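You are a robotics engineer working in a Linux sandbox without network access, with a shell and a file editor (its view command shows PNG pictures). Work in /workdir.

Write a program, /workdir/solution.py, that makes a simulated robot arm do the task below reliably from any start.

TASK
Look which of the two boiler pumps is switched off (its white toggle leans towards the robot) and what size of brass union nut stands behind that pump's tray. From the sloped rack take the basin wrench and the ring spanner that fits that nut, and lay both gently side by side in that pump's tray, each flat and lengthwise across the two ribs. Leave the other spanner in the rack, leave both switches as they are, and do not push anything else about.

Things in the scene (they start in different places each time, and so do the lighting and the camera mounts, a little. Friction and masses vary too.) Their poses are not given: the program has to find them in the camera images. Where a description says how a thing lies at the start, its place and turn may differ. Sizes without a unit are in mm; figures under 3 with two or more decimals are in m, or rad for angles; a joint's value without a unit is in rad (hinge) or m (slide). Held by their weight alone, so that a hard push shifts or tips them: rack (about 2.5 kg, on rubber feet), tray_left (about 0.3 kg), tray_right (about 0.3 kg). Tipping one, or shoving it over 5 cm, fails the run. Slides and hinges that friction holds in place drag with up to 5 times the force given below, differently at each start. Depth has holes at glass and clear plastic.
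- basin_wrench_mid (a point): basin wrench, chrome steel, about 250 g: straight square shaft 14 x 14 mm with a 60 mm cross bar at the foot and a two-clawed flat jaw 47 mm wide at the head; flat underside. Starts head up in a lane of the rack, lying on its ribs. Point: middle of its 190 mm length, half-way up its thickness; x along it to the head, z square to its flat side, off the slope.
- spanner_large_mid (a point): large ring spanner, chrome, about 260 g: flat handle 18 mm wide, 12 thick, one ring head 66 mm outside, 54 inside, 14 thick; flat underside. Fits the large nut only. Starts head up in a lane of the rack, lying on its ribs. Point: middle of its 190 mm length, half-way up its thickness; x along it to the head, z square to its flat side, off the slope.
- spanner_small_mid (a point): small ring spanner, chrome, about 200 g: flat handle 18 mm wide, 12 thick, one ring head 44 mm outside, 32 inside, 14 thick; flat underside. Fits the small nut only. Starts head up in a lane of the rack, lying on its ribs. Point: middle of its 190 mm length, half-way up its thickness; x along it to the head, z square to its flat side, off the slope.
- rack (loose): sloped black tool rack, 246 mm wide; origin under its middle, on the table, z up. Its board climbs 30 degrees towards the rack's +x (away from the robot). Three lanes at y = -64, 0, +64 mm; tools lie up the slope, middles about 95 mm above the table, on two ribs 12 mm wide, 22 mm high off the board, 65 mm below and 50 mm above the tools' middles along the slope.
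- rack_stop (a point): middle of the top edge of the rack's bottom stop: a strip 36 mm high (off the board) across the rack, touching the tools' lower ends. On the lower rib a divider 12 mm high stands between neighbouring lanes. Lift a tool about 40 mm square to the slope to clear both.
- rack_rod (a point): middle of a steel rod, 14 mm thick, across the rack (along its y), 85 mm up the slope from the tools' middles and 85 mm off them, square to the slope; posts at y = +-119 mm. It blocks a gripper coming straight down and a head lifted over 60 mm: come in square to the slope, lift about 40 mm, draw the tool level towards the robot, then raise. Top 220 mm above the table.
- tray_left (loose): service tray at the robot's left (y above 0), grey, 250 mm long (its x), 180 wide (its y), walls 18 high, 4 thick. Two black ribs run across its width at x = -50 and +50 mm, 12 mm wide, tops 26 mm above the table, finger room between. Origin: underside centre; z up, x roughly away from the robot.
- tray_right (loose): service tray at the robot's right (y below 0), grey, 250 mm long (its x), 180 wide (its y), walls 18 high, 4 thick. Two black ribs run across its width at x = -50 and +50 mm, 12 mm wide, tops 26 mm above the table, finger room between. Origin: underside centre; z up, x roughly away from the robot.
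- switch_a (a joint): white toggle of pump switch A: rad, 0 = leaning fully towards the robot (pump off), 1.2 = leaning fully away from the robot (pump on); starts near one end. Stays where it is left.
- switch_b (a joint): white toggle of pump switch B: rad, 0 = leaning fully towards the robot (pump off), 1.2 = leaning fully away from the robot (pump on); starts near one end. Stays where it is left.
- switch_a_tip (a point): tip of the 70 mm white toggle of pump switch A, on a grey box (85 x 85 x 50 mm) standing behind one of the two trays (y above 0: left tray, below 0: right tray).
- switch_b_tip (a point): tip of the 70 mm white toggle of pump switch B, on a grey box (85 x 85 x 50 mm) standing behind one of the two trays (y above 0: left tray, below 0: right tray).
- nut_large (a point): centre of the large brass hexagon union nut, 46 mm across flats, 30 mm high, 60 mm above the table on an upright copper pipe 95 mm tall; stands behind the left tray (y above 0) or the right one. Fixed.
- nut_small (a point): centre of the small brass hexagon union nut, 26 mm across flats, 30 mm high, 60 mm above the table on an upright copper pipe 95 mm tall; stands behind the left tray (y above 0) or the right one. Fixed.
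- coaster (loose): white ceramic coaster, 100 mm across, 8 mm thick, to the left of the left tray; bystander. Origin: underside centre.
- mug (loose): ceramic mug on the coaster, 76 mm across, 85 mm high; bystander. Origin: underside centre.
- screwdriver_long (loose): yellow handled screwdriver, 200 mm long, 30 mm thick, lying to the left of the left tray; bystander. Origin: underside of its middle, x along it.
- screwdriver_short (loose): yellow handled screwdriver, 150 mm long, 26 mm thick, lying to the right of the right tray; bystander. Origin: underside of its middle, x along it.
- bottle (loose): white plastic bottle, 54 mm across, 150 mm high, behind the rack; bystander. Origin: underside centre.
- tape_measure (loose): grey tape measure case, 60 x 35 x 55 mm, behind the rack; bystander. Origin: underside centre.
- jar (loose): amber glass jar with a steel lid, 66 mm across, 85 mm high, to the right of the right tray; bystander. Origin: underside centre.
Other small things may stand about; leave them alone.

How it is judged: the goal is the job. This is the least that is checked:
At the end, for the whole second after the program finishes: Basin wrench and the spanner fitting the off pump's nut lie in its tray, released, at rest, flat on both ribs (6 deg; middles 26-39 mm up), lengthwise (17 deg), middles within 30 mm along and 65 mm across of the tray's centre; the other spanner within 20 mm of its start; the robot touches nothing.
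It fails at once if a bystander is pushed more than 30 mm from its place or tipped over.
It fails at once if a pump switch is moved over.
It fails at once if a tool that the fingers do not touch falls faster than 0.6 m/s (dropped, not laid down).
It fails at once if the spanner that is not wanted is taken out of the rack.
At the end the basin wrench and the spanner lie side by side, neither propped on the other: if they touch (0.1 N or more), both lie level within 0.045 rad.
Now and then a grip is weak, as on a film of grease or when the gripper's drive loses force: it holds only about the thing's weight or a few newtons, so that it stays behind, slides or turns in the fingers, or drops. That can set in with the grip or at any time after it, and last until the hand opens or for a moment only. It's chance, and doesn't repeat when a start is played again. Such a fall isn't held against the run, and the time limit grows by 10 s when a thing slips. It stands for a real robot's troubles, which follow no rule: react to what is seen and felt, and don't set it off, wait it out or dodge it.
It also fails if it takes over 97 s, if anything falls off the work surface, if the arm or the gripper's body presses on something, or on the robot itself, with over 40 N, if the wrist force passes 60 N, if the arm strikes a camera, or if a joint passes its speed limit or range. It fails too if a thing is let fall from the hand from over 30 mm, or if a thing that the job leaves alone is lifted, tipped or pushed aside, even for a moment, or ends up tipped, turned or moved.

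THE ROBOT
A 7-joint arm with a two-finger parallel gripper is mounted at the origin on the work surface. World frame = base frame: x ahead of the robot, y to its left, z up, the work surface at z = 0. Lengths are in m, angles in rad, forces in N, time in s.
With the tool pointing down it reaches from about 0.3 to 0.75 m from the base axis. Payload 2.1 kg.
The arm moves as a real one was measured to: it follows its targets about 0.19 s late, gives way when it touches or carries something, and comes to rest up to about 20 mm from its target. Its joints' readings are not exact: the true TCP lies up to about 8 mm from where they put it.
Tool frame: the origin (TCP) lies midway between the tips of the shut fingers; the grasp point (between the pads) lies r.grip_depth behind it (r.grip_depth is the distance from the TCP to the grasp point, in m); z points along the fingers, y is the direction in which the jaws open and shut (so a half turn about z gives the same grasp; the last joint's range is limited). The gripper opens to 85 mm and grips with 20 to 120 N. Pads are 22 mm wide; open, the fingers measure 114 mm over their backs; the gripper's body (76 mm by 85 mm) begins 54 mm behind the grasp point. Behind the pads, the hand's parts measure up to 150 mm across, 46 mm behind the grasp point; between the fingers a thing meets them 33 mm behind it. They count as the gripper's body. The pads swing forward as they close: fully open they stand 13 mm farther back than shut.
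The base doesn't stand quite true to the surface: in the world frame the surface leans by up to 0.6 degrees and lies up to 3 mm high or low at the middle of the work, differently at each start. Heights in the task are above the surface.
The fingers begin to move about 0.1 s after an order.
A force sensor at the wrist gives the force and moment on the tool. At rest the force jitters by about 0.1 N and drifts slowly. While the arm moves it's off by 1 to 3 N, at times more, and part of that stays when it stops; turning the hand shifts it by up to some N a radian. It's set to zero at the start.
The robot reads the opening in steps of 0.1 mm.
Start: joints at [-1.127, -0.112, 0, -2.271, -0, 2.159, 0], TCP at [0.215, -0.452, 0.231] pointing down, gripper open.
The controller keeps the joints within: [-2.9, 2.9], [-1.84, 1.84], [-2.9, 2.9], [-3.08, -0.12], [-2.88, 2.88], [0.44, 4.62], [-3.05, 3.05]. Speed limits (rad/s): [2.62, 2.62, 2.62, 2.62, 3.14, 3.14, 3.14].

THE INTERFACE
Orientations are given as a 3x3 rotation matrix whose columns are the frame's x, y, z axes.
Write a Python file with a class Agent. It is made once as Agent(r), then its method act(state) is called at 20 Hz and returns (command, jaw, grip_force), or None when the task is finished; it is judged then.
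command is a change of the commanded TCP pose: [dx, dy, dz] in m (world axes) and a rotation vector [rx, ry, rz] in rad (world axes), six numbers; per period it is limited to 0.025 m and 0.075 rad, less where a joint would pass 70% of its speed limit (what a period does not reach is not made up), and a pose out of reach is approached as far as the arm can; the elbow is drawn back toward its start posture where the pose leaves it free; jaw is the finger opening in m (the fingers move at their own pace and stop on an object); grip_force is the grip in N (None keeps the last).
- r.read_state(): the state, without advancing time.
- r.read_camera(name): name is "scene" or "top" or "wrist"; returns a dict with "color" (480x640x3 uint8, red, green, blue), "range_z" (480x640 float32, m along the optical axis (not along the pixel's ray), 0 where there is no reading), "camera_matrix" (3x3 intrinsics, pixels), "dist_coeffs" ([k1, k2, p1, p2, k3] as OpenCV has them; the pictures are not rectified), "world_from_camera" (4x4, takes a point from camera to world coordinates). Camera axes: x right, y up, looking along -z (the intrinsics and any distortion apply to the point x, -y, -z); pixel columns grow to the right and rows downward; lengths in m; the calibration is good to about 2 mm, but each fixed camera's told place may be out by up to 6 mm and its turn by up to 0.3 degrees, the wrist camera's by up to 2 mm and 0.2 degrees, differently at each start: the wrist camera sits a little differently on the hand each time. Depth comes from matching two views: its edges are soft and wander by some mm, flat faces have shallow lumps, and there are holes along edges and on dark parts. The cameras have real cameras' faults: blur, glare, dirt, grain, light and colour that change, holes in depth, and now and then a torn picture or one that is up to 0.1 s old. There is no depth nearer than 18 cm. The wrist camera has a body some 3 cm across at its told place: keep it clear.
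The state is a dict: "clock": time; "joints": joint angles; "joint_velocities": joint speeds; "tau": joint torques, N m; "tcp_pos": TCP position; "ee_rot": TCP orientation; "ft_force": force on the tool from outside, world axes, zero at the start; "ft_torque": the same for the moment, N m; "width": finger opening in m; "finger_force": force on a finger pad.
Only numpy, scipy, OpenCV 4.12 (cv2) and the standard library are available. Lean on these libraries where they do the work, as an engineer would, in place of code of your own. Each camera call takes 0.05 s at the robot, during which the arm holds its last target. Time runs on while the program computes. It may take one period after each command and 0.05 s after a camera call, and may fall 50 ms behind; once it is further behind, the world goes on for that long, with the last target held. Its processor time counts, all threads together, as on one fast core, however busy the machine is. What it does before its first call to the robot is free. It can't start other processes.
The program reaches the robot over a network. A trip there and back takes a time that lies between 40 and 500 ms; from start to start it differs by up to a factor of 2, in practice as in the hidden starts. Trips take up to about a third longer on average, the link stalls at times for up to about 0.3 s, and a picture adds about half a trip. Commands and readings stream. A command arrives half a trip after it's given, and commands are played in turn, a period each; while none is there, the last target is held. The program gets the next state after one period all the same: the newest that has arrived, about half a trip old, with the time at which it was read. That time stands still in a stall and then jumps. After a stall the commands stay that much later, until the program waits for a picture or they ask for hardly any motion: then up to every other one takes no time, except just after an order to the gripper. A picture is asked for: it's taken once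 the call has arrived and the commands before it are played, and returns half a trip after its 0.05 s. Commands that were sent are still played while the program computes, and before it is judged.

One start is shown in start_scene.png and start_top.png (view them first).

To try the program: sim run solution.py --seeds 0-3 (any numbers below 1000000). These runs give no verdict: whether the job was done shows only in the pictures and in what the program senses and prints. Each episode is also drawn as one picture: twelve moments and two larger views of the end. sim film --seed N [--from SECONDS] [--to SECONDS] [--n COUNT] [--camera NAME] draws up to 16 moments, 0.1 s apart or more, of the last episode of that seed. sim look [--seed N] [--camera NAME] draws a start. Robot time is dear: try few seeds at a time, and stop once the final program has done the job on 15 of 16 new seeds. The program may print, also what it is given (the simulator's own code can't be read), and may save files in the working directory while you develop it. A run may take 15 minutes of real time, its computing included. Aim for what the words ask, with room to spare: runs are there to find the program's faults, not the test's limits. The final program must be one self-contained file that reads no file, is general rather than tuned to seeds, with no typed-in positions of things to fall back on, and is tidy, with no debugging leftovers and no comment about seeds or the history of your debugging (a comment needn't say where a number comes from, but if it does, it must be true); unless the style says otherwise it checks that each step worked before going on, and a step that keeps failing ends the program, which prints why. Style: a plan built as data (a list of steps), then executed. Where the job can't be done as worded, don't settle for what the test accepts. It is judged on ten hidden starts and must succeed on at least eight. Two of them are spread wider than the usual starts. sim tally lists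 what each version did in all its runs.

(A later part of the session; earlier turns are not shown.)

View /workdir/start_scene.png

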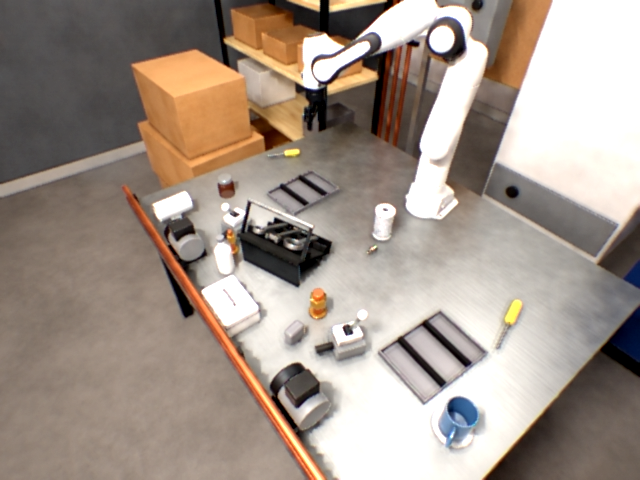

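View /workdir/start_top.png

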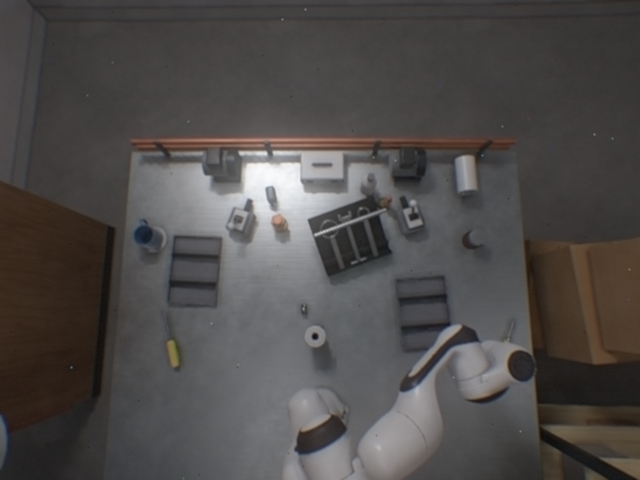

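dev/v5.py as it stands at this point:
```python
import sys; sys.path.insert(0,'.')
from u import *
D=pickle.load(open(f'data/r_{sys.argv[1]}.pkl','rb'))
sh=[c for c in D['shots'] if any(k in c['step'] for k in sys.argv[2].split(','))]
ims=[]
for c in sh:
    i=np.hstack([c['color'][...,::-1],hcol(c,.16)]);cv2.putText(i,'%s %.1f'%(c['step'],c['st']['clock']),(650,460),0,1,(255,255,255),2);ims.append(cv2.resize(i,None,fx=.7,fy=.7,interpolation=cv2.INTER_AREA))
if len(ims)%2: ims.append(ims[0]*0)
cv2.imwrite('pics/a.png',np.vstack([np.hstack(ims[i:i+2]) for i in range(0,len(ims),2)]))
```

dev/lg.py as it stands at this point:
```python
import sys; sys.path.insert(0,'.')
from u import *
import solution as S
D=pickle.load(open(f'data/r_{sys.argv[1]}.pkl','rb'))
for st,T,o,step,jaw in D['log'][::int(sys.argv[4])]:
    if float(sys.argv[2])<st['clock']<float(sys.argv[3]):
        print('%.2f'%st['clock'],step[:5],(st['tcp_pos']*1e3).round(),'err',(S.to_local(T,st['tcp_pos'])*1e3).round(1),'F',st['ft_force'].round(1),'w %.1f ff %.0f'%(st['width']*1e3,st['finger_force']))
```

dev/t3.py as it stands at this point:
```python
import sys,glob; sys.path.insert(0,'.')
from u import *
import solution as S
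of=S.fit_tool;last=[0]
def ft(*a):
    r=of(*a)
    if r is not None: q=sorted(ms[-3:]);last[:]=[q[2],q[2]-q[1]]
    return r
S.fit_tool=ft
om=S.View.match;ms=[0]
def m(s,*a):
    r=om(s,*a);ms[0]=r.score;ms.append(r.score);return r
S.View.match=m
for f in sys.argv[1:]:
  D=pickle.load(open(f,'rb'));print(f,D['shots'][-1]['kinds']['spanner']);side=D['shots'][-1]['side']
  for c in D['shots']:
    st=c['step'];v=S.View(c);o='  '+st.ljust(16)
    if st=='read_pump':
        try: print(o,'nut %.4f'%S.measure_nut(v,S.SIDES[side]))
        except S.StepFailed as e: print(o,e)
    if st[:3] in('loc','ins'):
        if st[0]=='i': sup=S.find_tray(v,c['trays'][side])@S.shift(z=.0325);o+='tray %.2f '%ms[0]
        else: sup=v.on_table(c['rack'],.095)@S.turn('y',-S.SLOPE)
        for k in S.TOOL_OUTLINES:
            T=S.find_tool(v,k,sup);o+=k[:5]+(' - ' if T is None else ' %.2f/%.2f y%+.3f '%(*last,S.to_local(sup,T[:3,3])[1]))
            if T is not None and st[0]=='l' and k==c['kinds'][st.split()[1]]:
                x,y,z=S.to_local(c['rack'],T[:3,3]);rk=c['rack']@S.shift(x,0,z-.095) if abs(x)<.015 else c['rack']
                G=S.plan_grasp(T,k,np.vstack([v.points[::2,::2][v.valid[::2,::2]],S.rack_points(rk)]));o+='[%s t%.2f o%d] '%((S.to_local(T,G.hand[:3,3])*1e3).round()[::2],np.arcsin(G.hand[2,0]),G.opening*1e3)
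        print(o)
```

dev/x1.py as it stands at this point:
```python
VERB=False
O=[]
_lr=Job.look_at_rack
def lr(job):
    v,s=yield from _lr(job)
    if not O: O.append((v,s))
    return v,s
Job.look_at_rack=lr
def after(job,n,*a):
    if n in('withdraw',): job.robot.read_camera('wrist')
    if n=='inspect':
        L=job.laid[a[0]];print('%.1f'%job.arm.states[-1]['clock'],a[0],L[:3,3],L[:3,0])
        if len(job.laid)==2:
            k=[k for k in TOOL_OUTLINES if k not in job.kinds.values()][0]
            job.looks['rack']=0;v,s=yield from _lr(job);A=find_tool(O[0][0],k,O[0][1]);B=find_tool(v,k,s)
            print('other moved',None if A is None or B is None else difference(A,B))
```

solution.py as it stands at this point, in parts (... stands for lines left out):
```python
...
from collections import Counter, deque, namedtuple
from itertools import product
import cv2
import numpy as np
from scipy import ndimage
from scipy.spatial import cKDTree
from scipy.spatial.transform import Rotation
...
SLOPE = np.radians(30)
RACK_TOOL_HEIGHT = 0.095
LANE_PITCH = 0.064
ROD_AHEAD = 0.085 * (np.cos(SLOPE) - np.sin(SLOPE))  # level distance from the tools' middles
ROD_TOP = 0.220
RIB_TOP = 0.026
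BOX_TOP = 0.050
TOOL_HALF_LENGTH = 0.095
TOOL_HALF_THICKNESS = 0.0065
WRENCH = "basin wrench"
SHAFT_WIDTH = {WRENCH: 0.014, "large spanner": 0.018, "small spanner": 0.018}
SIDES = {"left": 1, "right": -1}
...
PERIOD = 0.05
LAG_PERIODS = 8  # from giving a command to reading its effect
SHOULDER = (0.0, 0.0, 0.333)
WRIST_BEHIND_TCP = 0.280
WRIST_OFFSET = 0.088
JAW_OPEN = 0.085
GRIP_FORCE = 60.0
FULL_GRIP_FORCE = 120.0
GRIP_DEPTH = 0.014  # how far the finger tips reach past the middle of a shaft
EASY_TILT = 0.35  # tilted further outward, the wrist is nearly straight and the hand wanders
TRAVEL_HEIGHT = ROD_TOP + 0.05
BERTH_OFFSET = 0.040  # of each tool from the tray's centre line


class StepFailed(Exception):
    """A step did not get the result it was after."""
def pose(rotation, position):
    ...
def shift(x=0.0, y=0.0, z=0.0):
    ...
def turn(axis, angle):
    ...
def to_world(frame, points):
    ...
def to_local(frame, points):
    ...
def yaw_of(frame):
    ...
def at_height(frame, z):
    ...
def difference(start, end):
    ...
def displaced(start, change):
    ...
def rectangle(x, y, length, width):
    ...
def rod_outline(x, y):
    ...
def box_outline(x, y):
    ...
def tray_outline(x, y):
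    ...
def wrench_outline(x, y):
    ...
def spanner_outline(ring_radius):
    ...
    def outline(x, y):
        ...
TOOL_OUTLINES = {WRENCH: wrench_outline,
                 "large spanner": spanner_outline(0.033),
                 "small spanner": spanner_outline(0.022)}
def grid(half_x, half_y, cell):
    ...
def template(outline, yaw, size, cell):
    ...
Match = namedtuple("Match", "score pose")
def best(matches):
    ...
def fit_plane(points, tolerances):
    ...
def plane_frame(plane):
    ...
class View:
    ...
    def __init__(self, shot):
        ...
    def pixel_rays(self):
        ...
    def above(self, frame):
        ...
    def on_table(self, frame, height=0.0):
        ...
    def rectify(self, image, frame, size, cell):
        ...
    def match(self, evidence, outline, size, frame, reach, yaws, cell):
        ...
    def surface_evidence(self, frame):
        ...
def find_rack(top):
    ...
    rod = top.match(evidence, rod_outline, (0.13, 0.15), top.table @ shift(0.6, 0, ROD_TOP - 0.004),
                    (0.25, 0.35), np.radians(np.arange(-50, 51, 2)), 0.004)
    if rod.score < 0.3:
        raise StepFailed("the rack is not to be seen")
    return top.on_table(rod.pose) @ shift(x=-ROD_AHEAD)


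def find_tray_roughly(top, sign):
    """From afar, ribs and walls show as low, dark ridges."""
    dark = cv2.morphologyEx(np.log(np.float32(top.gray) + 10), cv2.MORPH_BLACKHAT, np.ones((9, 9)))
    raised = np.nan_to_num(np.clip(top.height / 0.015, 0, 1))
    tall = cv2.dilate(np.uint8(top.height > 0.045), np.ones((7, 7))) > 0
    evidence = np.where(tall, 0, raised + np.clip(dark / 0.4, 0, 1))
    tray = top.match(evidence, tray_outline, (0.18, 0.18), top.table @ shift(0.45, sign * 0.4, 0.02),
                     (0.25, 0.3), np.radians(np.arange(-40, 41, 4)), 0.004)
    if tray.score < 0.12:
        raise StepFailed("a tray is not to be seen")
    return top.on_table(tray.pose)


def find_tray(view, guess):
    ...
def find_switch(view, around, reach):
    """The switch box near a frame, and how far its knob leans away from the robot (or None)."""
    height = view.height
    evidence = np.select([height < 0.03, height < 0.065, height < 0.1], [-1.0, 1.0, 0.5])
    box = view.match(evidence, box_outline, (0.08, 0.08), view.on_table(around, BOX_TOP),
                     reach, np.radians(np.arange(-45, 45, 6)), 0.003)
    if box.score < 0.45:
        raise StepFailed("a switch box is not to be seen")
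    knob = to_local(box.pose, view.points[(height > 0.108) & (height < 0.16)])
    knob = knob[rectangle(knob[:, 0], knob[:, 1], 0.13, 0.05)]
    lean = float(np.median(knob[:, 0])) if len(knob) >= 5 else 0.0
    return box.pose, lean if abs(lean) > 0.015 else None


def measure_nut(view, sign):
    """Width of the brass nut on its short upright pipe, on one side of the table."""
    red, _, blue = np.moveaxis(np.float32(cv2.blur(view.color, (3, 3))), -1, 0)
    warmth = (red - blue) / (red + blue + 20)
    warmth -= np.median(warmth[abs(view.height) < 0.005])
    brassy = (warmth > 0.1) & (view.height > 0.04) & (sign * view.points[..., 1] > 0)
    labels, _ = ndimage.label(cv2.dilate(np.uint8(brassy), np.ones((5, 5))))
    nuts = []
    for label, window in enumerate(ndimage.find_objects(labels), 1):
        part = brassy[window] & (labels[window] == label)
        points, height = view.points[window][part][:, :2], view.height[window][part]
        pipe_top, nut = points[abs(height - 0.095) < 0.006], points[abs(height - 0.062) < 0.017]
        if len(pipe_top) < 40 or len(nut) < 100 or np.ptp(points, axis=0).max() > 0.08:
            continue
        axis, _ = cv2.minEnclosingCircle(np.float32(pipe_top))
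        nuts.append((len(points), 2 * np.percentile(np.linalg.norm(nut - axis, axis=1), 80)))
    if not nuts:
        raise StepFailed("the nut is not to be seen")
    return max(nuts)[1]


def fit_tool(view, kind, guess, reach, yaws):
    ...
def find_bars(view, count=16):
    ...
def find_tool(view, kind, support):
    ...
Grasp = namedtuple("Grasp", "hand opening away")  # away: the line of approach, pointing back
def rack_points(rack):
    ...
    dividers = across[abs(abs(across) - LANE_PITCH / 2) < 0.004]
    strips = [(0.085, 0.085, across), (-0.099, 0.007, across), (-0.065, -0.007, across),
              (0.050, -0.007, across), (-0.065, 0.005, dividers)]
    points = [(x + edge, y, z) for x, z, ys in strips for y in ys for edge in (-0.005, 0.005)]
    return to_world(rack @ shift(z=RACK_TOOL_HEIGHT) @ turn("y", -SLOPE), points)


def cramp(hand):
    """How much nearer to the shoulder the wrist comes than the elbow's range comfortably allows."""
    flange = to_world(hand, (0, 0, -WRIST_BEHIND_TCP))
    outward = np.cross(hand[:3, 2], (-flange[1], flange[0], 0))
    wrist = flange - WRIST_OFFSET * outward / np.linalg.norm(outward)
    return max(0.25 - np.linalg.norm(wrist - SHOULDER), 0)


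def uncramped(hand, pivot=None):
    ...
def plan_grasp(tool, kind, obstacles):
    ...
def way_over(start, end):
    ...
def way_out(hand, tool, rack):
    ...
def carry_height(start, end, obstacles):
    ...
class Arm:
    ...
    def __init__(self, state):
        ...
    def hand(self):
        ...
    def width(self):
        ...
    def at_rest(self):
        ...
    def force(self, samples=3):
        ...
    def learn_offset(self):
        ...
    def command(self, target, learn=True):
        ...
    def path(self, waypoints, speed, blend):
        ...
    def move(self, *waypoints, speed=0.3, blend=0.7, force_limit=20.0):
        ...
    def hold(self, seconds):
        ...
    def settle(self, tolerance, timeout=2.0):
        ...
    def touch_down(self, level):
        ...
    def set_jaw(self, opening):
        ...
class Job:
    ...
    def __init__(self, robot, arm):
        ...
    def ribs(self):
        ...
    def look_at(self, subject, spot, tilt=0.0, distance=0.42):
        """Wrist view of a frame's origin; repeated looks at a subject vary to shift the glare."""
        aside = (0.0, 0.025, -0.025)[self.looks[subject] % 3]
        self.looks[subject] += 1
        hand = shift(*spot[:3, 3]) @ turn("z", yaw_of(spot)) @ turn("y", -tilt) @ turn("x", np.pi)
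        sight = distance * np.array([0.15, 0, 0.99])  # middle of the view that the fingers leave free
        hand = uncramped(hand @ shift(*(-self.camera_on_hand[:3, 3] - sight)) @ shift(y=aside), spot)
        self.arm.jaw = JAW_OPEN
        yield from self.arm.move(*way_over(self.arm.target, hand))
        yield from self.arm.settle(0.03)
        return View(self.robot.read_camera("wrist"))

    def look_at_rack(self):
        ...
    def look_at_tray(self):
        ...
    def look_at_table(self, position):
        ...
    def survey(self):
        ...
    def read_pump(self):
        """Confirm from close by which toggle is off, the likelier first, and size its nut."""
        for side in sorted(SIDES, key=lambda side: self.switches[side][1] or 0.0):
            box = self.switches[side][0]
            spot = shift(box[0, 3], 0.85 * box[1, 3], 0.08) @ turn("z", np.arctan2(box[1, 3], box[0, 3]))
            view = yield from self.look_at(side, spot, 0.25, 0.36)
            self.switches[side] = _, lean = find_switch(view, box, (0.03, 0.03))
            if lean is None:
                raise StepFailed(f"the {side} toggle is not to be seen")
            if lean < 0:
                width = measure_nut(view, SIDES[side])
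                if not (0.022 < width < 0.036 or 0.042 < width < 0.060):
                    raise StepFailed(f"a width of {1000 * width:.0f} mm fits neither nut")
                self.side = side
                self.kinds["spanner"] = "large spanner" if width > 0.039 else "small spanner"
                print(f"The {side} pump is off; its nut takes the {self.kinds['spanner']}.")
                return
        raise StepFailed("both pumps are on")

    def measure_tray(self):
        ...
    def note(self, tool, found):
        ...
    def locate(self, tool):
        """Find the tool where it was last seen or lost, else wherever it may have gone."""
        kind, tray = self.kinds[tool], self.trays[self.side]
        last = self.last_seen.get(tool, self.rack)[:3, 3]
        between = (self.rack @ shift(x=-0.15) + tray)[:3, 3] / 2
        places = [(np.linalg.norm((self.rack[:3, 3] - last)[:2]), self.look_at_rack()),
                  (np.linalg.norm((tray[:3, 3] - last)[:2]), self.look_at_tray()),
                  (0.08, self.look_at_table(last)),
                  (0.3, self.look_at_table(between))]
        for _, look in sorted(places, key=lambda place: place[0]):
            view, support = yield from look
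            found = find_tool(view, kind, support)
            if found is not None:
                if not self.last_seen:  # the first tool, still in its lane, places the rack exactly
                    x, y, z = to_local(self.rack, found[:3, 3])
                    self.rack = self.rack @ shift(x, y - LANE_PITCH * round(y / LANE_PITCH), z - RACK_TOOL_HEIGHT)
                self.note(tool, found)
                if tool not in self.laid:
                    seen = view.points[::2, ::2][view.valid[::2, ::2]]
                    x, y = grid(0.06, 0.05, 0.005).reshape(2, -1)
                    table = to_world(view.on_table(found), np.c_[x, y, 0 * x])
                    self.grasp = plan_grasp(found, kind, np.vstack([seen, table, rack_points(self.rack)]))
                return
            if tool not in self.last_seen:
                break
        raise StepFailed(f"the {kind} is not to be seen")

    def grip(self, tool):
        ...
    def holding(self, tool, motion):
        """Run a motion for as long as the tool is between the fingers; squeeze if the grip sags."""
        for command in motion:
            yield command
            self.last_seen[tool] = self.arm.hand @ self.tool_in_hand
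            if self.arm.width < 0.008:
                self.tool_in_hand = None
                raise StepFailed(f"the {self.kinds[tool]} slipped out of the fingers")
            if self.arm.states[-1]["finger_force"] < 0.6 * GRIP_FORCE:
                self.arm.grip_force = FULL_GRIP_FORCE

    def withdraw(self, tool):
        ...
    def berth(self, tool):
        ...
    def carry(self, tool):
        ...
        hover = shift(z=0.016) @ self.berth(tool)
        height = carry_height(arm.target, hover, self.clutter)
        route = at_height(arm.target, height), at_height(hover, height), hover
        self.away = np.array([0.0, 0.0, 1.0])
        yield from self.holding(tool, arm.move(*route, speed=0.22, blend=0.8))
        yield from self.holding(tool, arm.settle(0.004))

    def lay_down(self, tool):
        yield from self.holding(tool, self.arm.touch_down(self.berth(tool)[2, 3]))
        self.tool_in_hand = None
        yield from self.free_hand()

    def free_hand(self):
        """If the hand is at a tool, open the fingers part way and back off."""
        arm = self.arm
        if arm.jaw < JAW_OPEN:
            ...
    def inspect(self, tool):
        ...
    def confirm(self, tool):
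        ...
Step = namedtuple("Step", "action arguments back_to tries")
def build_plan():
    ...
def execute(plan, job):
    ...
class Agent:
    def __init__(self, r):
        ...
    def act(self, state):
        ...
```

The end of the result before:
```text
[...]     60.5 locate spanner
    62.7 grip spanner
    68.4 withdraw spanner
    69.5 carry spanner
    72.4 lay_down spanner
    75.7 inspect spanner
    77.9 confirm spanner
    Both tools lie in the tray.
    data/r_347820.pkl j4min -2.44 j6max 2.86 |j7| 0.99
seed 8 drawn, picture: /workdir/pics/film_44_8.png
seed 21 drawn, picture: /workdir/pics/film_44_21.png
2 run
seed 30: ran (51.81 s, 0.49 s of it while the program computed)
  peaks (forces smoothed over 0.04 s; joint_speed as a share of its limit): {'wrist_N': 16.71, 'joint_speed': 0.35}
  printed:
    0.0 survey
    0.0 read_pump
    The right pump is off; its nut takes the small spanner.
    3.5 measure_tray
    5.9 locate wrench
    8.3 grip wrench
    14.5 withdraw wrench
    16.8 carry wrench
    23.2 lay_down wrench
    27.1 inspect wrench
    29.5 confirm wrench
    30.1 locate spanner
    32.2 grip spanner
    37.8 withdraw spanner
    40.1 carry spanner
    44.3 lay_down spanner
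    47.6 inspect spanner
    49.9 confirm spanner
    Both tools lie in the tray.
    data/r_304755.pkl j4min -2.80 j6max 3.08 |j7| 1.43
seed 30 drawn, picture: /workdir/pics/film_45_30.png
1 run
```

```bash
cd /workdir; python3 dev/v5.py 339581 locate,inspect; cp pics/a.png pics/b.png;python3 dev/v5.py 291845 inspect; python3 dev/lg.py 304755 19.5 26 4; echo; python3 dev/lg.py 304755 42.5 46.5 4; sim film --seed 30 --from 20 --to 26.5 --n 8 --camera wrist
```

View /workdir/pics/b.png

View /workdir/pics/a.png

```text
19.59 carry [ 371. -269.  260.] err [  21.3 -114.    -1.7] F [-1.1 -2.3 -3.2] w 12.8 ff 60
19.79 carry [ 363. -311.  260.] err [ 21.8 -89.7 -26.6] F [-0.  -1.3 -3.2] w 12.8 ff 61
19.99 carry [ 356. -352.  259.] err [ 21.2 -51.8 -65.5] F [-1.7 -2.8 -1.9] w 12.8 ff 61
20.18 carry [ 349. -380.  248.] err [ 19.7 -23.7 -99. ] F [-0.8 -2.4 -1.2] w 12.8 ff 61
20.39 carry [ 348. -394.  219.] err [  20.6  -10.  -113.6] F [-0.4 -1.9 -1.9] w 12.8 ff 61
20.59 carry [ 350. -397.  178.] err [  22.6   -6.  -110.7] F [-0.8 -2.1 -2.9] w 12.8 ff 61
20.79 carry [ 352. -396.  133.] err [ 19.3  -8.  -87.6] F [ 0.  -1.8 -3.5] w 12.8 ff 61
20.99 carry [ 351. -395.   90.] err [ 11.6  -9.7 -51. ] F [-0.5 -2.3 -2.9] w 12.8 ff 61
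21.19 carry [ 348. -394.   54.] err [  1.4 -12.2 -16.6] F [-1.2 -2.3 -4.4] w 12.8 ff 60
21.39 carry [ 347. -394.   39.] err [ -2.5 -12.6  -2. ] F [-4.5  0.8  9.7] w 12.8 ff 62
21.59 carry [ 349. -396.   41.] err [-0.8 -9.8 -3.2] F [-2.7  0.4  3.9] w 12.8 ff 61
21.78 carry [ 350. -398.   41.] err [ 0.6 -7.8 -3.2] F [-2.8  0.5  4.1] w 12.8 ff 62
21.99 carry [ 352. -401.   42.] err [ 2.4 -5.1 -3.4] F [-2.4  0.1  3.2] w 12.8 ff 61
22.19 carry [ 353. -402.   42.] err [ 3.5 -3.5 -3.5] F [-1.9  0.4  2.9] w 12.8 ff 61
22.39 carry [ 354. -404.   42.] err [ 4.3 -2.3 -3.4] F [-1.7  0.7  2.9] w 12.8 ff 61
22.59 carry [ 355. -404.   42.] err [ 4.5 -1.5 -3.1] F [-1.3  0.5  3. ] w 12.8 ff 61
22.79 carry [ 355. -405.   42.] err [ 4.6 -0.9 -2.8] F [-0.9  0.5  3. ] w 12.8 ff 61
22.99 carry [ 355. -405.   41.] err [ 4.5 -0.6 -2.5] F [-0.7  0.9  3.8] w 12.8 ff 61
23.19 lay_d [ 355. -406.   41.] err [ 4.2 -0.  -2.4] F [-0.2  0.8  4.3] w 12.8 ff 61
23.39 lay_d [ 354. -406.   41.] err [ 4.5  0.6 -5.1] F [-0.3  0.1  4.3] w 12.8 ff 61
23.59 lay_d [ 354. -407.   40.] err [ 4.5  1.5 -8.4] F [-0.2  1.   4.8] w 12.8 ff 61
23.79 lay_d [ 354. -407.   40.] err [  5.3   1.7 -11.6] F [-0.5  1.2  6.7] w 12.8 ff 62
23.99 lay_d [ 354. -408.   40.] err [  6.2   1.9 -14.7] F [-1.8  2.4  9.5] w 12.8 ff 62
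24.19 lay_d [ 354. -408.   39.] err [  7.    2.2 -17.9] F [-2.6  3.1 11.8] w 12.8 ff 62
24.39 lay_d [ 354. -408.   39.] err [  7.8   2.4 -21.2] F [-2.9  3.8 14.2] w 12.8 ff 63
24.59 lay_d [ 355. -408.   39.] err [  8.7   2.6 -24.2] F [-2.4  4.1 14.3] w 12.8 ff 63
24.79 lay_d [ 356. -408.   36.] err [ 10.2   2.7 -25.2] F [-1.   3.4 14.7] w 12.8 ff 63
24.99 lay_d [ 357. -408.   33.] err [ 11.8   2.6 -25.4] F [ 0.5  3.1 15. ] w 12.8 ff 63
25.19 lay_d [ 359. -408.   30.] err [ 13.1   2.6 -25.9] F [ 1.   2.2 14. ] w 12.8 ff 63
25.39 lay_d [ 360. -408.   28.] err [ 13.6   2.5 -23. ] F [ 1.2  3.3 16. ] w 12.8 ff 64
25.59 lay_d [ 361. -408.   25.] err [ 13.9   2.4 -20. ] F [ 2.5  2.7 14.5] w 12.8 ff 64
25.79 lay_d [ 361. -408.   22.] err [ 14.    2.4 -16.8] F [ 2.1  2.4 14.1] w 12.8 ff 64
25.99 lay_d [ 353. -408.   10.] err [ 3.4  2.4 -6.6] F [-2.  -2.6 -0.5] w 34.8 ff 0

42.64 carry [ 338. -323.  126.] err [-34.  -11.5 -66.2] F [ 0.6 -1.6 -1. ] w 16.8 ff 59
42.84 carry [ 338. -326.   85.] err [-21.2  -9.7 -42.9] F [-0.9 -1.7 -1.4] w 16.8 ff 59
43.04 carry [ 337. -326.   51.] err [ -6.9 -10.  -13.6] F [-0.2 -1.8 -2.9] w 16.8 ff 59
43.24 carry [ 336. -326.   36.] err [ -0.9 -10.5   0.1] F [-2.5  0.4  5.4] w 16.8 ff 60
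43.44 carry [ 338. -327.   37.] err [ 0.5 -9.2 -1.9] F [ 0.  -1.7 -0.8] w 16.8 ff 59
43.64 carry [ 338. -329.   37.] err [ 0.3 -7.1 -2. ] F [ 0.4 -1.3 -1.4] w 16.8 ff 59
43.84 carry [ 338. -332.   37.] err [ 0.2 -4.5 -1.7] F [ 0.4 -1.5 -1. ] w 16.8 ff 59
44.04 carry [ 339. -333.   37.] err [ 0.5 -3.3 -1.6] F [ 0.2 -0.8 -0.6] w 16.8 ff 59
44.24 carry [ 339. -334.   37.] err [ 0.7 -2.3 -1.7] F [ 0.1 -0.8  0.1] w 16.8 ff 59
44.44 lay_d [ 339. -335.   37.] err [-0.3 -1.7 -3.6] F [ 0.1 -0.5  0.2] w 16.8 ff 59
44.64 lay_d [ 339. -335.   37.] err [-1.9 -1.4 -6.7] F [-0.3 -0.1  0.9] w 16.8 ff 59
44.84 lay_d [ 339. -335.   37.] err [-3.6 -1.3 -9.5] F [-0.3  0.1  2.7] w 16.8 ff 59
45.04 lay_d [ 339. -335.   36.] err [ -5.2  -1.3 -12.3] F [-0.6  0.3  4.4] w 16.8 ff 59
45.24 lay_d [ 339. -335.   36.] err [ -6.9  -1.2 -15.1] F [-0.9  0.4  6.5] w 16.8 ff 60
45.44 lay_d [ 339. -335.   36.] err [ -8.6  -1.1 -17.9] F [-1.4  0.8  8.4] w 16.8 ff 60
45.63 lay_d [ 339. -335.   35.] err [-10.2  -1.  -20.8] F [-1.4  1.2 10.6] w 16.8 ff 60
45.84 lay_d [ 339. -335.   35.] err [-11.9  -0.9 -23.6] F [-2.   1.4 12.6] w 16.8 ff 60
46.04 lay_d [ 339. -335.   35.] err [-11.4  -0.9 -22.5] F [-2.   1.9 14.9] w 16.8 ff 61
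46.23 lay_d [ 338. -335.   34.] err [-11.3  -0.8 -22.2] F [-2.4  2.2 16.6] w 16.8 ff 61
46.44 lay_d [ 339. -336.   25.] err [ -6.9   0.3 -14.5] F [-0.3 -2.2  1. ] w 36.4 ff 0
picture: /workdir/pics/part_0_30.png
```

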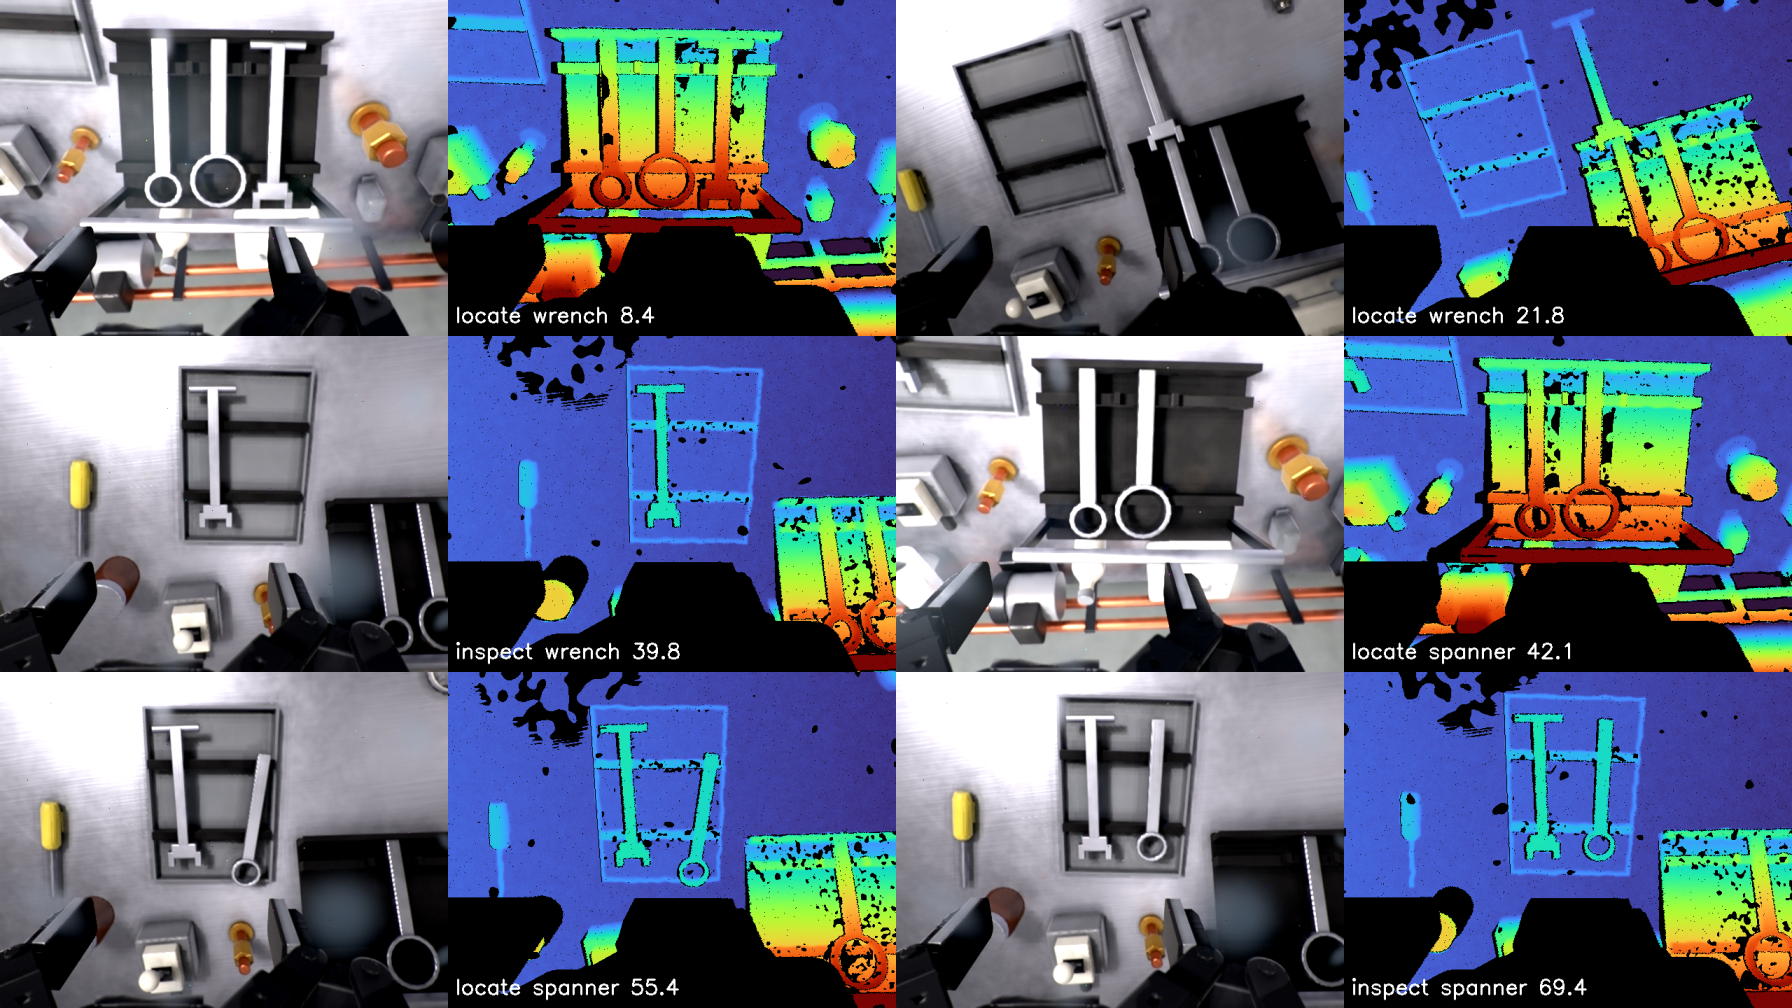

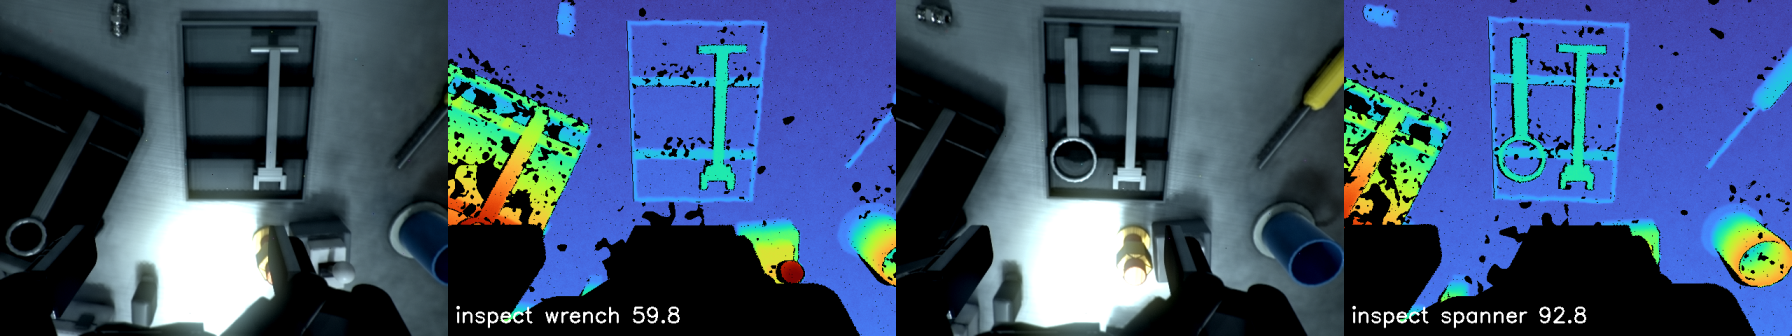

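```bash
cd /workdir; python3 - <<'E'
s=open('solution.py').read()
def rep(a,b):
    global s
    assert s.count(a)==1,a
    s=s.replace(a,b)
rep("FULL_GRIP_FORCE = 120.0\n","FULL_GRIP_FORCE = 120.0\nLAYING_GRIP_FORCE = 25.0  # light enough for the ribs to turn a tool flat in the fingers\n")
rep('''< 0.6 * GRIP_FORCE:''','''< 0.6 * self.arm.grip_force:''')
rep('''    def lay_down(self, tool):
''','''    def lay_down(self, tool):
        if self.arm.grip_force == GRIP_FORCE:
            self.arm.grip_force = LAYING_GRIP_FORCE
''')
rep('''        aside = (0.0, 0.025, -0.025)[self.looks[subject] % 3]
''','''        aside, nod = ((0.0, 0.0), (0.025, -0.06), (-0.025, 0.05))[self.looks[subject] % 3]
''')
rep('turn("y", -tilt) @','turn("y", -tilt - nod) @')
rep("box.score < 0.45","box.score < 0.35")
rep('''            box = self.switches[side][0]
''','''            box, lean_from_top = self.switches[side]
''')
rep('''            self.switches[side] = _, lean = find_switch(view, box, (0.03, 0.03))
''','''            lean = find_switch(view, box, (0.04, 0.04))[1] or lean_from_top
''')
rep(" or len(nut) < 100 or np.ptp(points, axis=0).max() > 0.08:"," or len(nut) < 100:")
rep('''        axis, _ = cv2.minEnclosingCircle(np.float32(pipe_top))
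        nuts.append((len(points), 2 * np.percentile(np.linalg.norm(nut - axis, axis=1), 80)))
''','''        compact = np.linalg.norm(pipe_top - np.median(pipe_top, axis=0), axis=1) < 0.025
        if compact.mean() > 0.8:
            axis, _ = cv2.minEnclosingCircle(np.float32(pipe_top[compact]))
            nuts.append((len(points), 2 * np.percentile(np.linalg.norm(nut - axis, axis=1), 80)))
''')
rep('''                if not self.last_seen:  # the first tool, still in its lane, places the rack exactly
                    x, y, z = to_local(self.rack, found[:3, 3])
                    self.rack = self.rack @ shift(x, y - LANE_PITCH * round(y / LANE_PITCH), z - RACK_TOOL_HEIGHT)
''','''                if not self.last_seen:
                    self.rack = rack_under(found, self.rack)
''')
rep('''                    seen = view.points[::2, ::2][view.valid[::2, ::2]]
                    x, y = grid(0.06, 0.05, 0.005).reshape(2, -1)
                    table = to_world(view.on_table(found), np.c_[x, y, 0 * x])
                    self.grasp = plan_grasp(found, kind, np.vstack([seen, table, rack_points(self.rack)]))
''','''                    self.grasp = plan_grasp(found, kind, surroundings(view, found, self.rack))
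''')
rep("def find_tray_roughly(",'''def rack_under(tool, rough):
    """The rack's frame, corrected by a close measurement of a tool that lies in its lane."""
    x, y, z = to_local(rough, tool[:3, 3])
    return rough @ shift(x, y - LANE_PITCH * round(y / LANE_PITCH), z - RACK_TOOL_HEIGHT)


def find_tray_roughly(''')
rep("def cramp(",'''def surroundings(view, tool, rack):
    """Points the hand must keep off at a tool: all that is seen, the table under it, the rack."""
    x, y = grid(0.06, 0.05, 0.005).reshape(2, -1)
    table = to_world(view.on_table(tool), np.c_[x, y, np.zeros_like(x)])
    return np.vstack([view.points[::2, ::2][view.valid[::2, ::2]], table, rack_points(rack)])


def cramp(''')
rep('''            if tool not in self.last_seen:
                break''','''            if tool not in self.last_seen:  # never touched, so it can only be in the rack
                break''')
open('solution.py','w').write(s)
E
OMP_NUM_THREADS=1 python3 dev/t3.py data/r_* | grep -E "pkl|read_pump" | paste - -
cat solution.py dev/tail.py dev/x4.py > dbg.py; echo "VERB=False" >> dbg.py; sim run dbg.py --seeds 25; f=$(ls -t data/r_*|head -1); f=${f#data/r_}; python3 dev/lg.py ${f%.pkl} 0 99 6 | grep lay_d; sed -n '/^class Job/,/^# ---.* the plan/p' solution.py
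```

```text
data/r_291845.pkl large spanner	  read_pump        nut 0.0489
data/r_304755.pkl small spanner	  read_pump        nut 0.0278
data/r_310932.pkl large spanner	  read_pump        nut 0.0487
data/r_311260.pkl large spanner	  read_pump        nut 0.0476
data/r_312448.pkl small spanner	  read_pump        nut 0.0286
data/r_312480.pkl small spanner	  read_pump        nut 0.0271
data/r_315101.pkl small spanner	  read_pump        nut 0.0298
data/r_320013.pkl large spanner	  read_pump        nut 0.0482
data/r_339581.pkl small spanner	  read_pump        nut 0.0277
data/r_347820.pkl large spanner	  read_pump        nut 0.0490
data/r_350386.pkl small spanner	  read_pump        nut 0.0271
seed 25: ran (52.78 s, 0.57 s of it while the program computed)
  peaks (forces smoothed over 0.04 s; joint_speed as a share of its limit): {'wrist_N': 16.56, 'joint_speed': 0.43}
  printed:
    The right pump is off; its nut takes the small spanner.
    Both tools lie in the tray.
    data/r_321721.pkl j4min -2.74 j6max 2.98 |j7| 1.56
seed 25 drawn, picture: /workdir/pics/film_46_25.png
1 run
23.22 lay_d [ 351. -456.   47.] err [ 4.1  1.2 -1.8] F [0.5 3.3 8.5] w 12.6 ff 62
23.51 lay_d [ 351. -456.   47.] err [ 5.   1.3 -6.5] F [0.9 3.5 9.1] w 12.6 ff 62
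23.82 lay_d [ 351. -456.   47.] err [  6.1   1.5 -11.3] F [-0.2  4.2 12.6] w 12.6 ff 62
24.12 lay_d [ 351. -456.   46.] err [  7.2   1.6 -16.2] F [-0.   4.6 15.4] w 12.6 ff 63
24.42 lay_d [ 351. -456.   46.] err [  8.3   1.7 -20.7] F [ 0.4  3.5 13.2] w 12.6 ff 63
24.72 lay_d [ 352. -456.   45.] err [  9.5   1.8 -24.9] F [ 0.9  3.7 13.6] w 12.6 ff 63
25.02 lay_d [ 354. -456.   40.] err [ 11.7   1.8 -25.7] F [ 2.1  3.9 15.9] w 12.6 ff 63
25.32 lay_d [ 356. -455.   35.] err [ 13.7   1.7 -25.5] F [ 3.8  3.1 15.2] w 12.6 ff 63
25.62 lay_d [ 357. -455.   31.] err [ 13.5   1.7 -18.2] F [ 4.5  2.1 13.2] w 12.6 ff 64
25.92 lay_d [ 343. -456.    9.] err [-4.2 -1.1  0.4] F [-1.9  3.3 10.1] w 49.9 ff 5
26.22 lay_d [ 343. -456.    9.] err [-5.6 -1.1  9.2] F [0.  0.5 3.3] w 50.0 ff 2
26.52 lay_d [ 343. -456.   10.] err [-12.   -1.6  43.9] F [0.1 0.7 0.2] w 50.0 ff 0
26.82 lay_d [ 348. -461.   30.] err [-7.3  4.1 39.7] F [-0.1  0.4  0. ] w 50.0 ff 0
45.48 lay_d [ 326. -386.   44.] err [-0.1 -2.  -4.9] F [ 1.1  0.9 -1.3] w 16.6 ff 60
45.78 lay_d [ 326. -386.   44.] err [-2.7 -1.8 -9.1] F [0.9 1.3 0.8] w 16.6 ff 61
46.08 lay_d [ 326. -386.   43.] err [ -5.1  -1.7 -13.3] F [0.  2.2 3.9] w 16.6 ff 61
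46.38 lay_d [ 325. -386.   43.] err [ -7.6  -1.5 -17.4] F [-0.9  2.6  7. ] w 16.6 ff 61
46.69 lay_d [ 325. -387.   42.] err [-10.2  -1.3 -21.6] F [-1.3  3.2 10. ] w 16.6 ff 62
46.98 lay_d [ 325. -387.   42.] err [-12.7  -1.2 -25.8] F [-1.6  3.2 12.9] w 16.6 ff 62
47.29 lay_d [ 325. -387.   40.] err [-11.1  -1.  -22.1] F [-2.   3.  13.5] w 16.6 ff 62
47.58 lay_d [ 324. -386.   21.] err [-2.4 -2.6 -5.2] F [ 0.3 -0.4 -0.5] w 49.9 ff 0
47.89 lay_d [ 324. -387.   18.] err [ 4.3 -2.2  6.3] F [ 0.6 -0.1 -0.1] w 50.0 ff 0
48.19 lay_d [ 326. -389.   19.] err [22.1  0.2 35.1] F [ 0.7 -0.1 -0.3] w 50.0 ff 0
48.49 lay_d [ 330. -395.   42.] err [20.   6.5 27.5] F [ 0.5 -1.  -0.4] w 50.0 ff 0
class Job:
    """What is known of the scene, and the steps that act on it."""

    def __init__(self, robot, arm):
        self.robot, self.arm = robot, arm
        self.camera_on_hand = None
        self.clutter = None  # points of everything that stands on the table
        self.rack = None
        self.trays, self.switches = {}, {}  # by side
        self.side = None  # of the pump that is off
        self.kinds = {"wrench": WRENCH}
        self.last_seen = {}  # where each tool should be looked for
        self.laid = {}  # poses, relative to the ribs, of the tools that lie well
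        self.grasp = None
        self.away = None  # the direction in which the hand can back off a tool
        self.tool_in_hand = None
        self.looks = Counter()

    @property
    def ribs(self):
        """Pose of a tool lying on the ribs in the very middle of the chosen tray."""
        return self.trays[self.side] @ shift(z=RIB_TOP + TOOL_HALF_THICKNESS)

    # Looking.

    def look_at(self, subject, spot, tilt=0.0, distance=0.42):
        """Wrist view of a frame's origin; repeated looks at a subject vary to shift the glare."""
        aside, nod = ((0.0, 0.0), (0.025, -0.06), (-0.025, 0.05))[self.looks[subject] % 3]
        self.looks[subject] += 1
        hand = shift(*spot[:3, 3]) @ turn("z", yaw_of(spot)) @ turn("y", -tilt - nod) @ turn("x", np.pi)
        sight = distance * np.array([0.15, 0, 0.99])  # middle of the view that the fingers leave free
        hand = uncramped(hand @ shift(*(-self.camera_on_hand[:3, 3] - sight)) @ shift(y=aside), spot)
        self.arm.jaw = JAW_OPEN
        yield from self.arm.move(*way_over(self.arm.target, hand))
        yield from self.arm.settle(0.03)
        return View(self.robot.read_camera("wrist"))

    def look_at_rack(self):
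        view = yield from self.look_at("rack", self.rack @ shift(z=RACK_TOOL_HEIGHT), 0.44, 0.35)
        return view, view.on_table(self.rack, RACK_TOOL_HEIGHT) @ turn("y", -SLOPE)

    def look_at_tray(self):
        view = yield from self.look_at("tray", self.trays[self.side] @ shift(z=RIB_TOP))
        self.trays[self.side] = find_tray(view, self.trays[self.side])
        return view, self.ribs

    def look_at_table(self, position):
        spot = shift(*position[:2], 0.02) @ turn("z", np.arctan2(position[1], position[0]))
        view = yield from self.look_at("table", spot, distance=0.45)
        return view, view.on_table(spot, TOOL_HALF_THICKNESS)

    # Finding out what to do.

    def survey(self):
        yield from self.arm.hold(0.1)
        wrist = self.robot.read_camera("wrist")
        self.camera_on_hand = np.linalg.inv(self.arm.hand) @ wrist["world_from_camera"]
        top = View(self.robot.read_camera("top"))
        self.rack = find_rack(top)
        for side, sign in SIDES.items():
            self.trays[side] = tray = find_tray_roughly(top, sign)
            behind = shift(tray[0, 3] + 0.28, tray[1, 3])
            self.switches[side] = find_switch(top, behind, (0.16, min(0.3, abs(tray[1, 3]))))
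        robot = cv2.dilate(np.uint8(top.height > TRAVEL_HEIGHT), np.ones((13, 13))) > 0
        standing = ndimage.binary_opening(top.height > 0.03, np.ones((2, 2)))
        points = top.points[standing & ~robot]
        self.clutter = points[np.linalg.norm(points - self.arm.hand[:3, 3], axis=1) > 0.1]

    def read_pump(self):
        """Confirm from close by which toggle is off, the likelier first, and size its nut."""
        for side in sorted(SIDES, key=lambda side: self.switches[side][1] or 0.0):
            box, lean_from_top = self.switches[side]
            spot = shift(box[0, 3], 0.85 * box[1, 3], 0.08) @ turn("z", np.arctan2(box[1, 3], box[0, 3]))
            view = yield from self.look_at(side, spot, 0.25, 0.36)
            lean = find_switch(view, box, (0.04, 0.04))[1] or lean_from_top
            if lean is None:
                raise StepFailed(f"the {side} toggle is not to be seen")
            if lean < 0:
                width = measure_nut(view, SIDES[side])
                if not (0.022 < width < 0.036 or 0.042 < width < 0.060):
                    raise StepFailed(f"a width of {1000 * width:.0f} mm fits neither nut")
                self.side = side
                self.kinds["spanner"] = "large spanner" if width > 0.039 else "small spanner"
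                print(f"The {side} pump is off; its nut takes the {self.kinds['spanner']}.")
                return
        raise StepFailed("both pumps are on")

    def measure_tray(self):
        yield from self.look_at_tray()

    # Moving a tool.

    def note(self, tool, found):
        """Record where a tool is, and whether it lies well: flat, lengthwise, on a half of its own."""
        self.last_seen[tool] = found
        self.laid.pop(tool, None)
        lying = np.linalg.inv(self.ribs) @ found
        along, across, up = abs(lying[:3, 3])
        flat = up < 0.005 and lying[2, 2] > np.cos(np.radians(4))
        lengthwise = abs(lying[1, 0]) < np.sin(np.radians(7))
        alone = all(other[1, 3] * lying[1, 3] < 0 for other in self.laid.values())
        if flat and lengthwise and alone and along < 0.02 and abs(across - BERTH_OFFSET) < 0.015:
            self.laid[tool] = lying

    def locate(self, tool):
        """Find the tool where it was last seen or lost, else wherever it may have gone."""
        kind, tray = self.kinds[tool], self.trays[self.side]
        last = self.last_seen.get(tool, self.rack)[:3, 3]
        between = (self.rack @ shift(x=-0.15) + tray)[:3, 3] / 2
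        places = [(np.linalg.norm((self.rack[:3, 3] - last)[:2]), self.look_at_rack()),
                  (np.linalg.norm((tray[:3, 3] - last)[:2]), self.look_at_tray()),
                  (0.08, self.look_at_table(last)),
                  (0.3, self.look_at_table(between))]
        for _, look in sorted(places, key=lambda place: place[0]):
            view, support = yield from look
            found = find_tool(view, kind, support)
            if found is not None:
                if not self.last_seen:
                    self.rack = rack_under(found, self.rack)
                self.note(tool, found)
                if tool not in self.laid:
                    self.grasp = plan_grasp(found, kind, surroundings(view, found, self.rack))
                return
            if tool not in self.last_seen:  # never touched, so it can only be in the rack
                break
        raise StepFailed(f"the {kind} is not to be seen")

    def grip(self, tool):
        arm, kind = self.arm, self.kinds[tool]
        hand, arm.jaw, self.away = self.grasp
        entry = uncramped(shift(*0.16 * self.away) @ hand)
        yield from arm.move(*way_over(arm.target, entry), shift(*0.045 * self.away) @ hand, speed=0.2)
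        yield from arm.settle(0.004)
        yield from arm.move(hand, speed=0.055, blend=0.4, force_limit=10.0)
        yield from arm.settle(0.002, timeout=1.0)
        yield from arm.set_jaw(0.0)
        if abs(arm.width - SHAFT_WIDTH[kind]) > 0.003:
            raise StepFailed(f"the fingers stopped at {1000 * arm.width:.1f} mm, not on the {kind}")
        self.tool_in_hand = np.linalg.inv(arm.hand) @ self.last_seen[tool]
        self.tool_in_hand[1, 3] = 0.0

    def holding(self, tool, motion):
        """Run a motion for as long as the tool is between the fingers; squeeze if the grip sags."""
        for command in motion:
            yield command
            self.last_seen[tool] = self.arm.hand @ self.tool_in_hand
            if self.arm.width < 0.008:
                self.tool_in_hand = None
                raise StepFailed(f"the {self.kinds[tool]} slipped out of the fingers")
            if self.arm.states[-1]["finger_force"] < 0.6 * self.arm.grip_force:
                self.arm.grip_force = FULL_GRIP_FORCE

    def withdraw(self, tool):
        """Take the tool out; if it catches on something, put it back for a new grasp."""
        arm = self.arm
        route = way_out(arm.target, self.last_seen[tool], self.rack)
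        try:
            yield from self.holding(tool, arm.move(*route, speed=0.065, blend=0.3, force_limit=14.0))
        except StepFailed:
            if self.tool_in_hand is not None:
                self.tool_in_hand = None
                passed = route[:1] if arm.target[2, 3] > route[0][2, 3] - 0.003 else []
                yield from arm.move(*passed, self.grasp.hand, speed=0.05, blend=0.3, force_limit=30.0)
            raise

    def berth(self, tool):
        """The hand pose in which the held tool lies on the free half of the tray."""
        others = [to_local(self.ribs, seen[:3, 3])[1] for name, seen in self.last_seen.items() if name != tool]
        across = np.copysign(BERTH_OFFSET, -others[0] if others else SIDES[self.side])
        axis, middle = self.tool_in_hand[:3, 0], self.tool_in_hand[:3, 3]
        level = turn("y", np.arctan(axis[2] / axis[0]))
        return self.ribs @ shift(y=across) @ turn("x", np.pi) @ level @ shift(*-middle)

    def carry(self, tool):
        arm = self.arm
        hover = shift(z=0.016) @ self.berth(tool)
        height = carry_height(arm.target, hover, self.clutter)
        route = at_height(arm.target, height), at_height(hover, height), hover
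        self.away = np.array([0.0, 0.0, 1.0])
        yield from self.holding(tool, arm.move(*route, speed=0.22, blend=0.8))
        yield from self.holding(tool, arm.settle(0.004))

    def lay_down(self, tool):
        if self.arm.grip_force == GRIP_FORCE:
            self.arm.grip_force = LAYING_GRIP_FORCE
        yield from self.holding(tool, self.arm.touch_down(self.berth(tool)[2, 3]))
        self.tool_in_hand = None
        yield from self.free_hand()

    def free_hand(self):
        """If the hand is at a tool, open the fingers part way and back off."""
        arm = self.arm
        if arm.jaw < JAW_OPEN:
            yield from arm.set_jaw(self.grasp.opening)
            clear = shift(*0.06 * self.away) @ arm.target
            yield from arm.move(clear, speed=0.12, blend=0.3, force_limit=np.inf)
            arm.jaw = JAW_OPEN

    def inspect(self, tool):
        """Look at the tool just laid, and again at one that lay there before."""
        view, ribs = yield from self.look_at_tray()
        for name in (*self.laid, tool):
            found = find_tool(view, self.kinds[name], ribs)
            if found is None:
                self.laid.pop(name, None)
            else:
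                self.note(name, found)
        yield from self.confirm(tool)

    def confirm(self, tool):
        if tool not in self.laid:
            raise StepFailed(f"the {self.kinds[tool]} is not seen lying well in the tray")
        yield from self.arm.hold(PERIOD)


# ---------------------------------------------------------------- the plan
```

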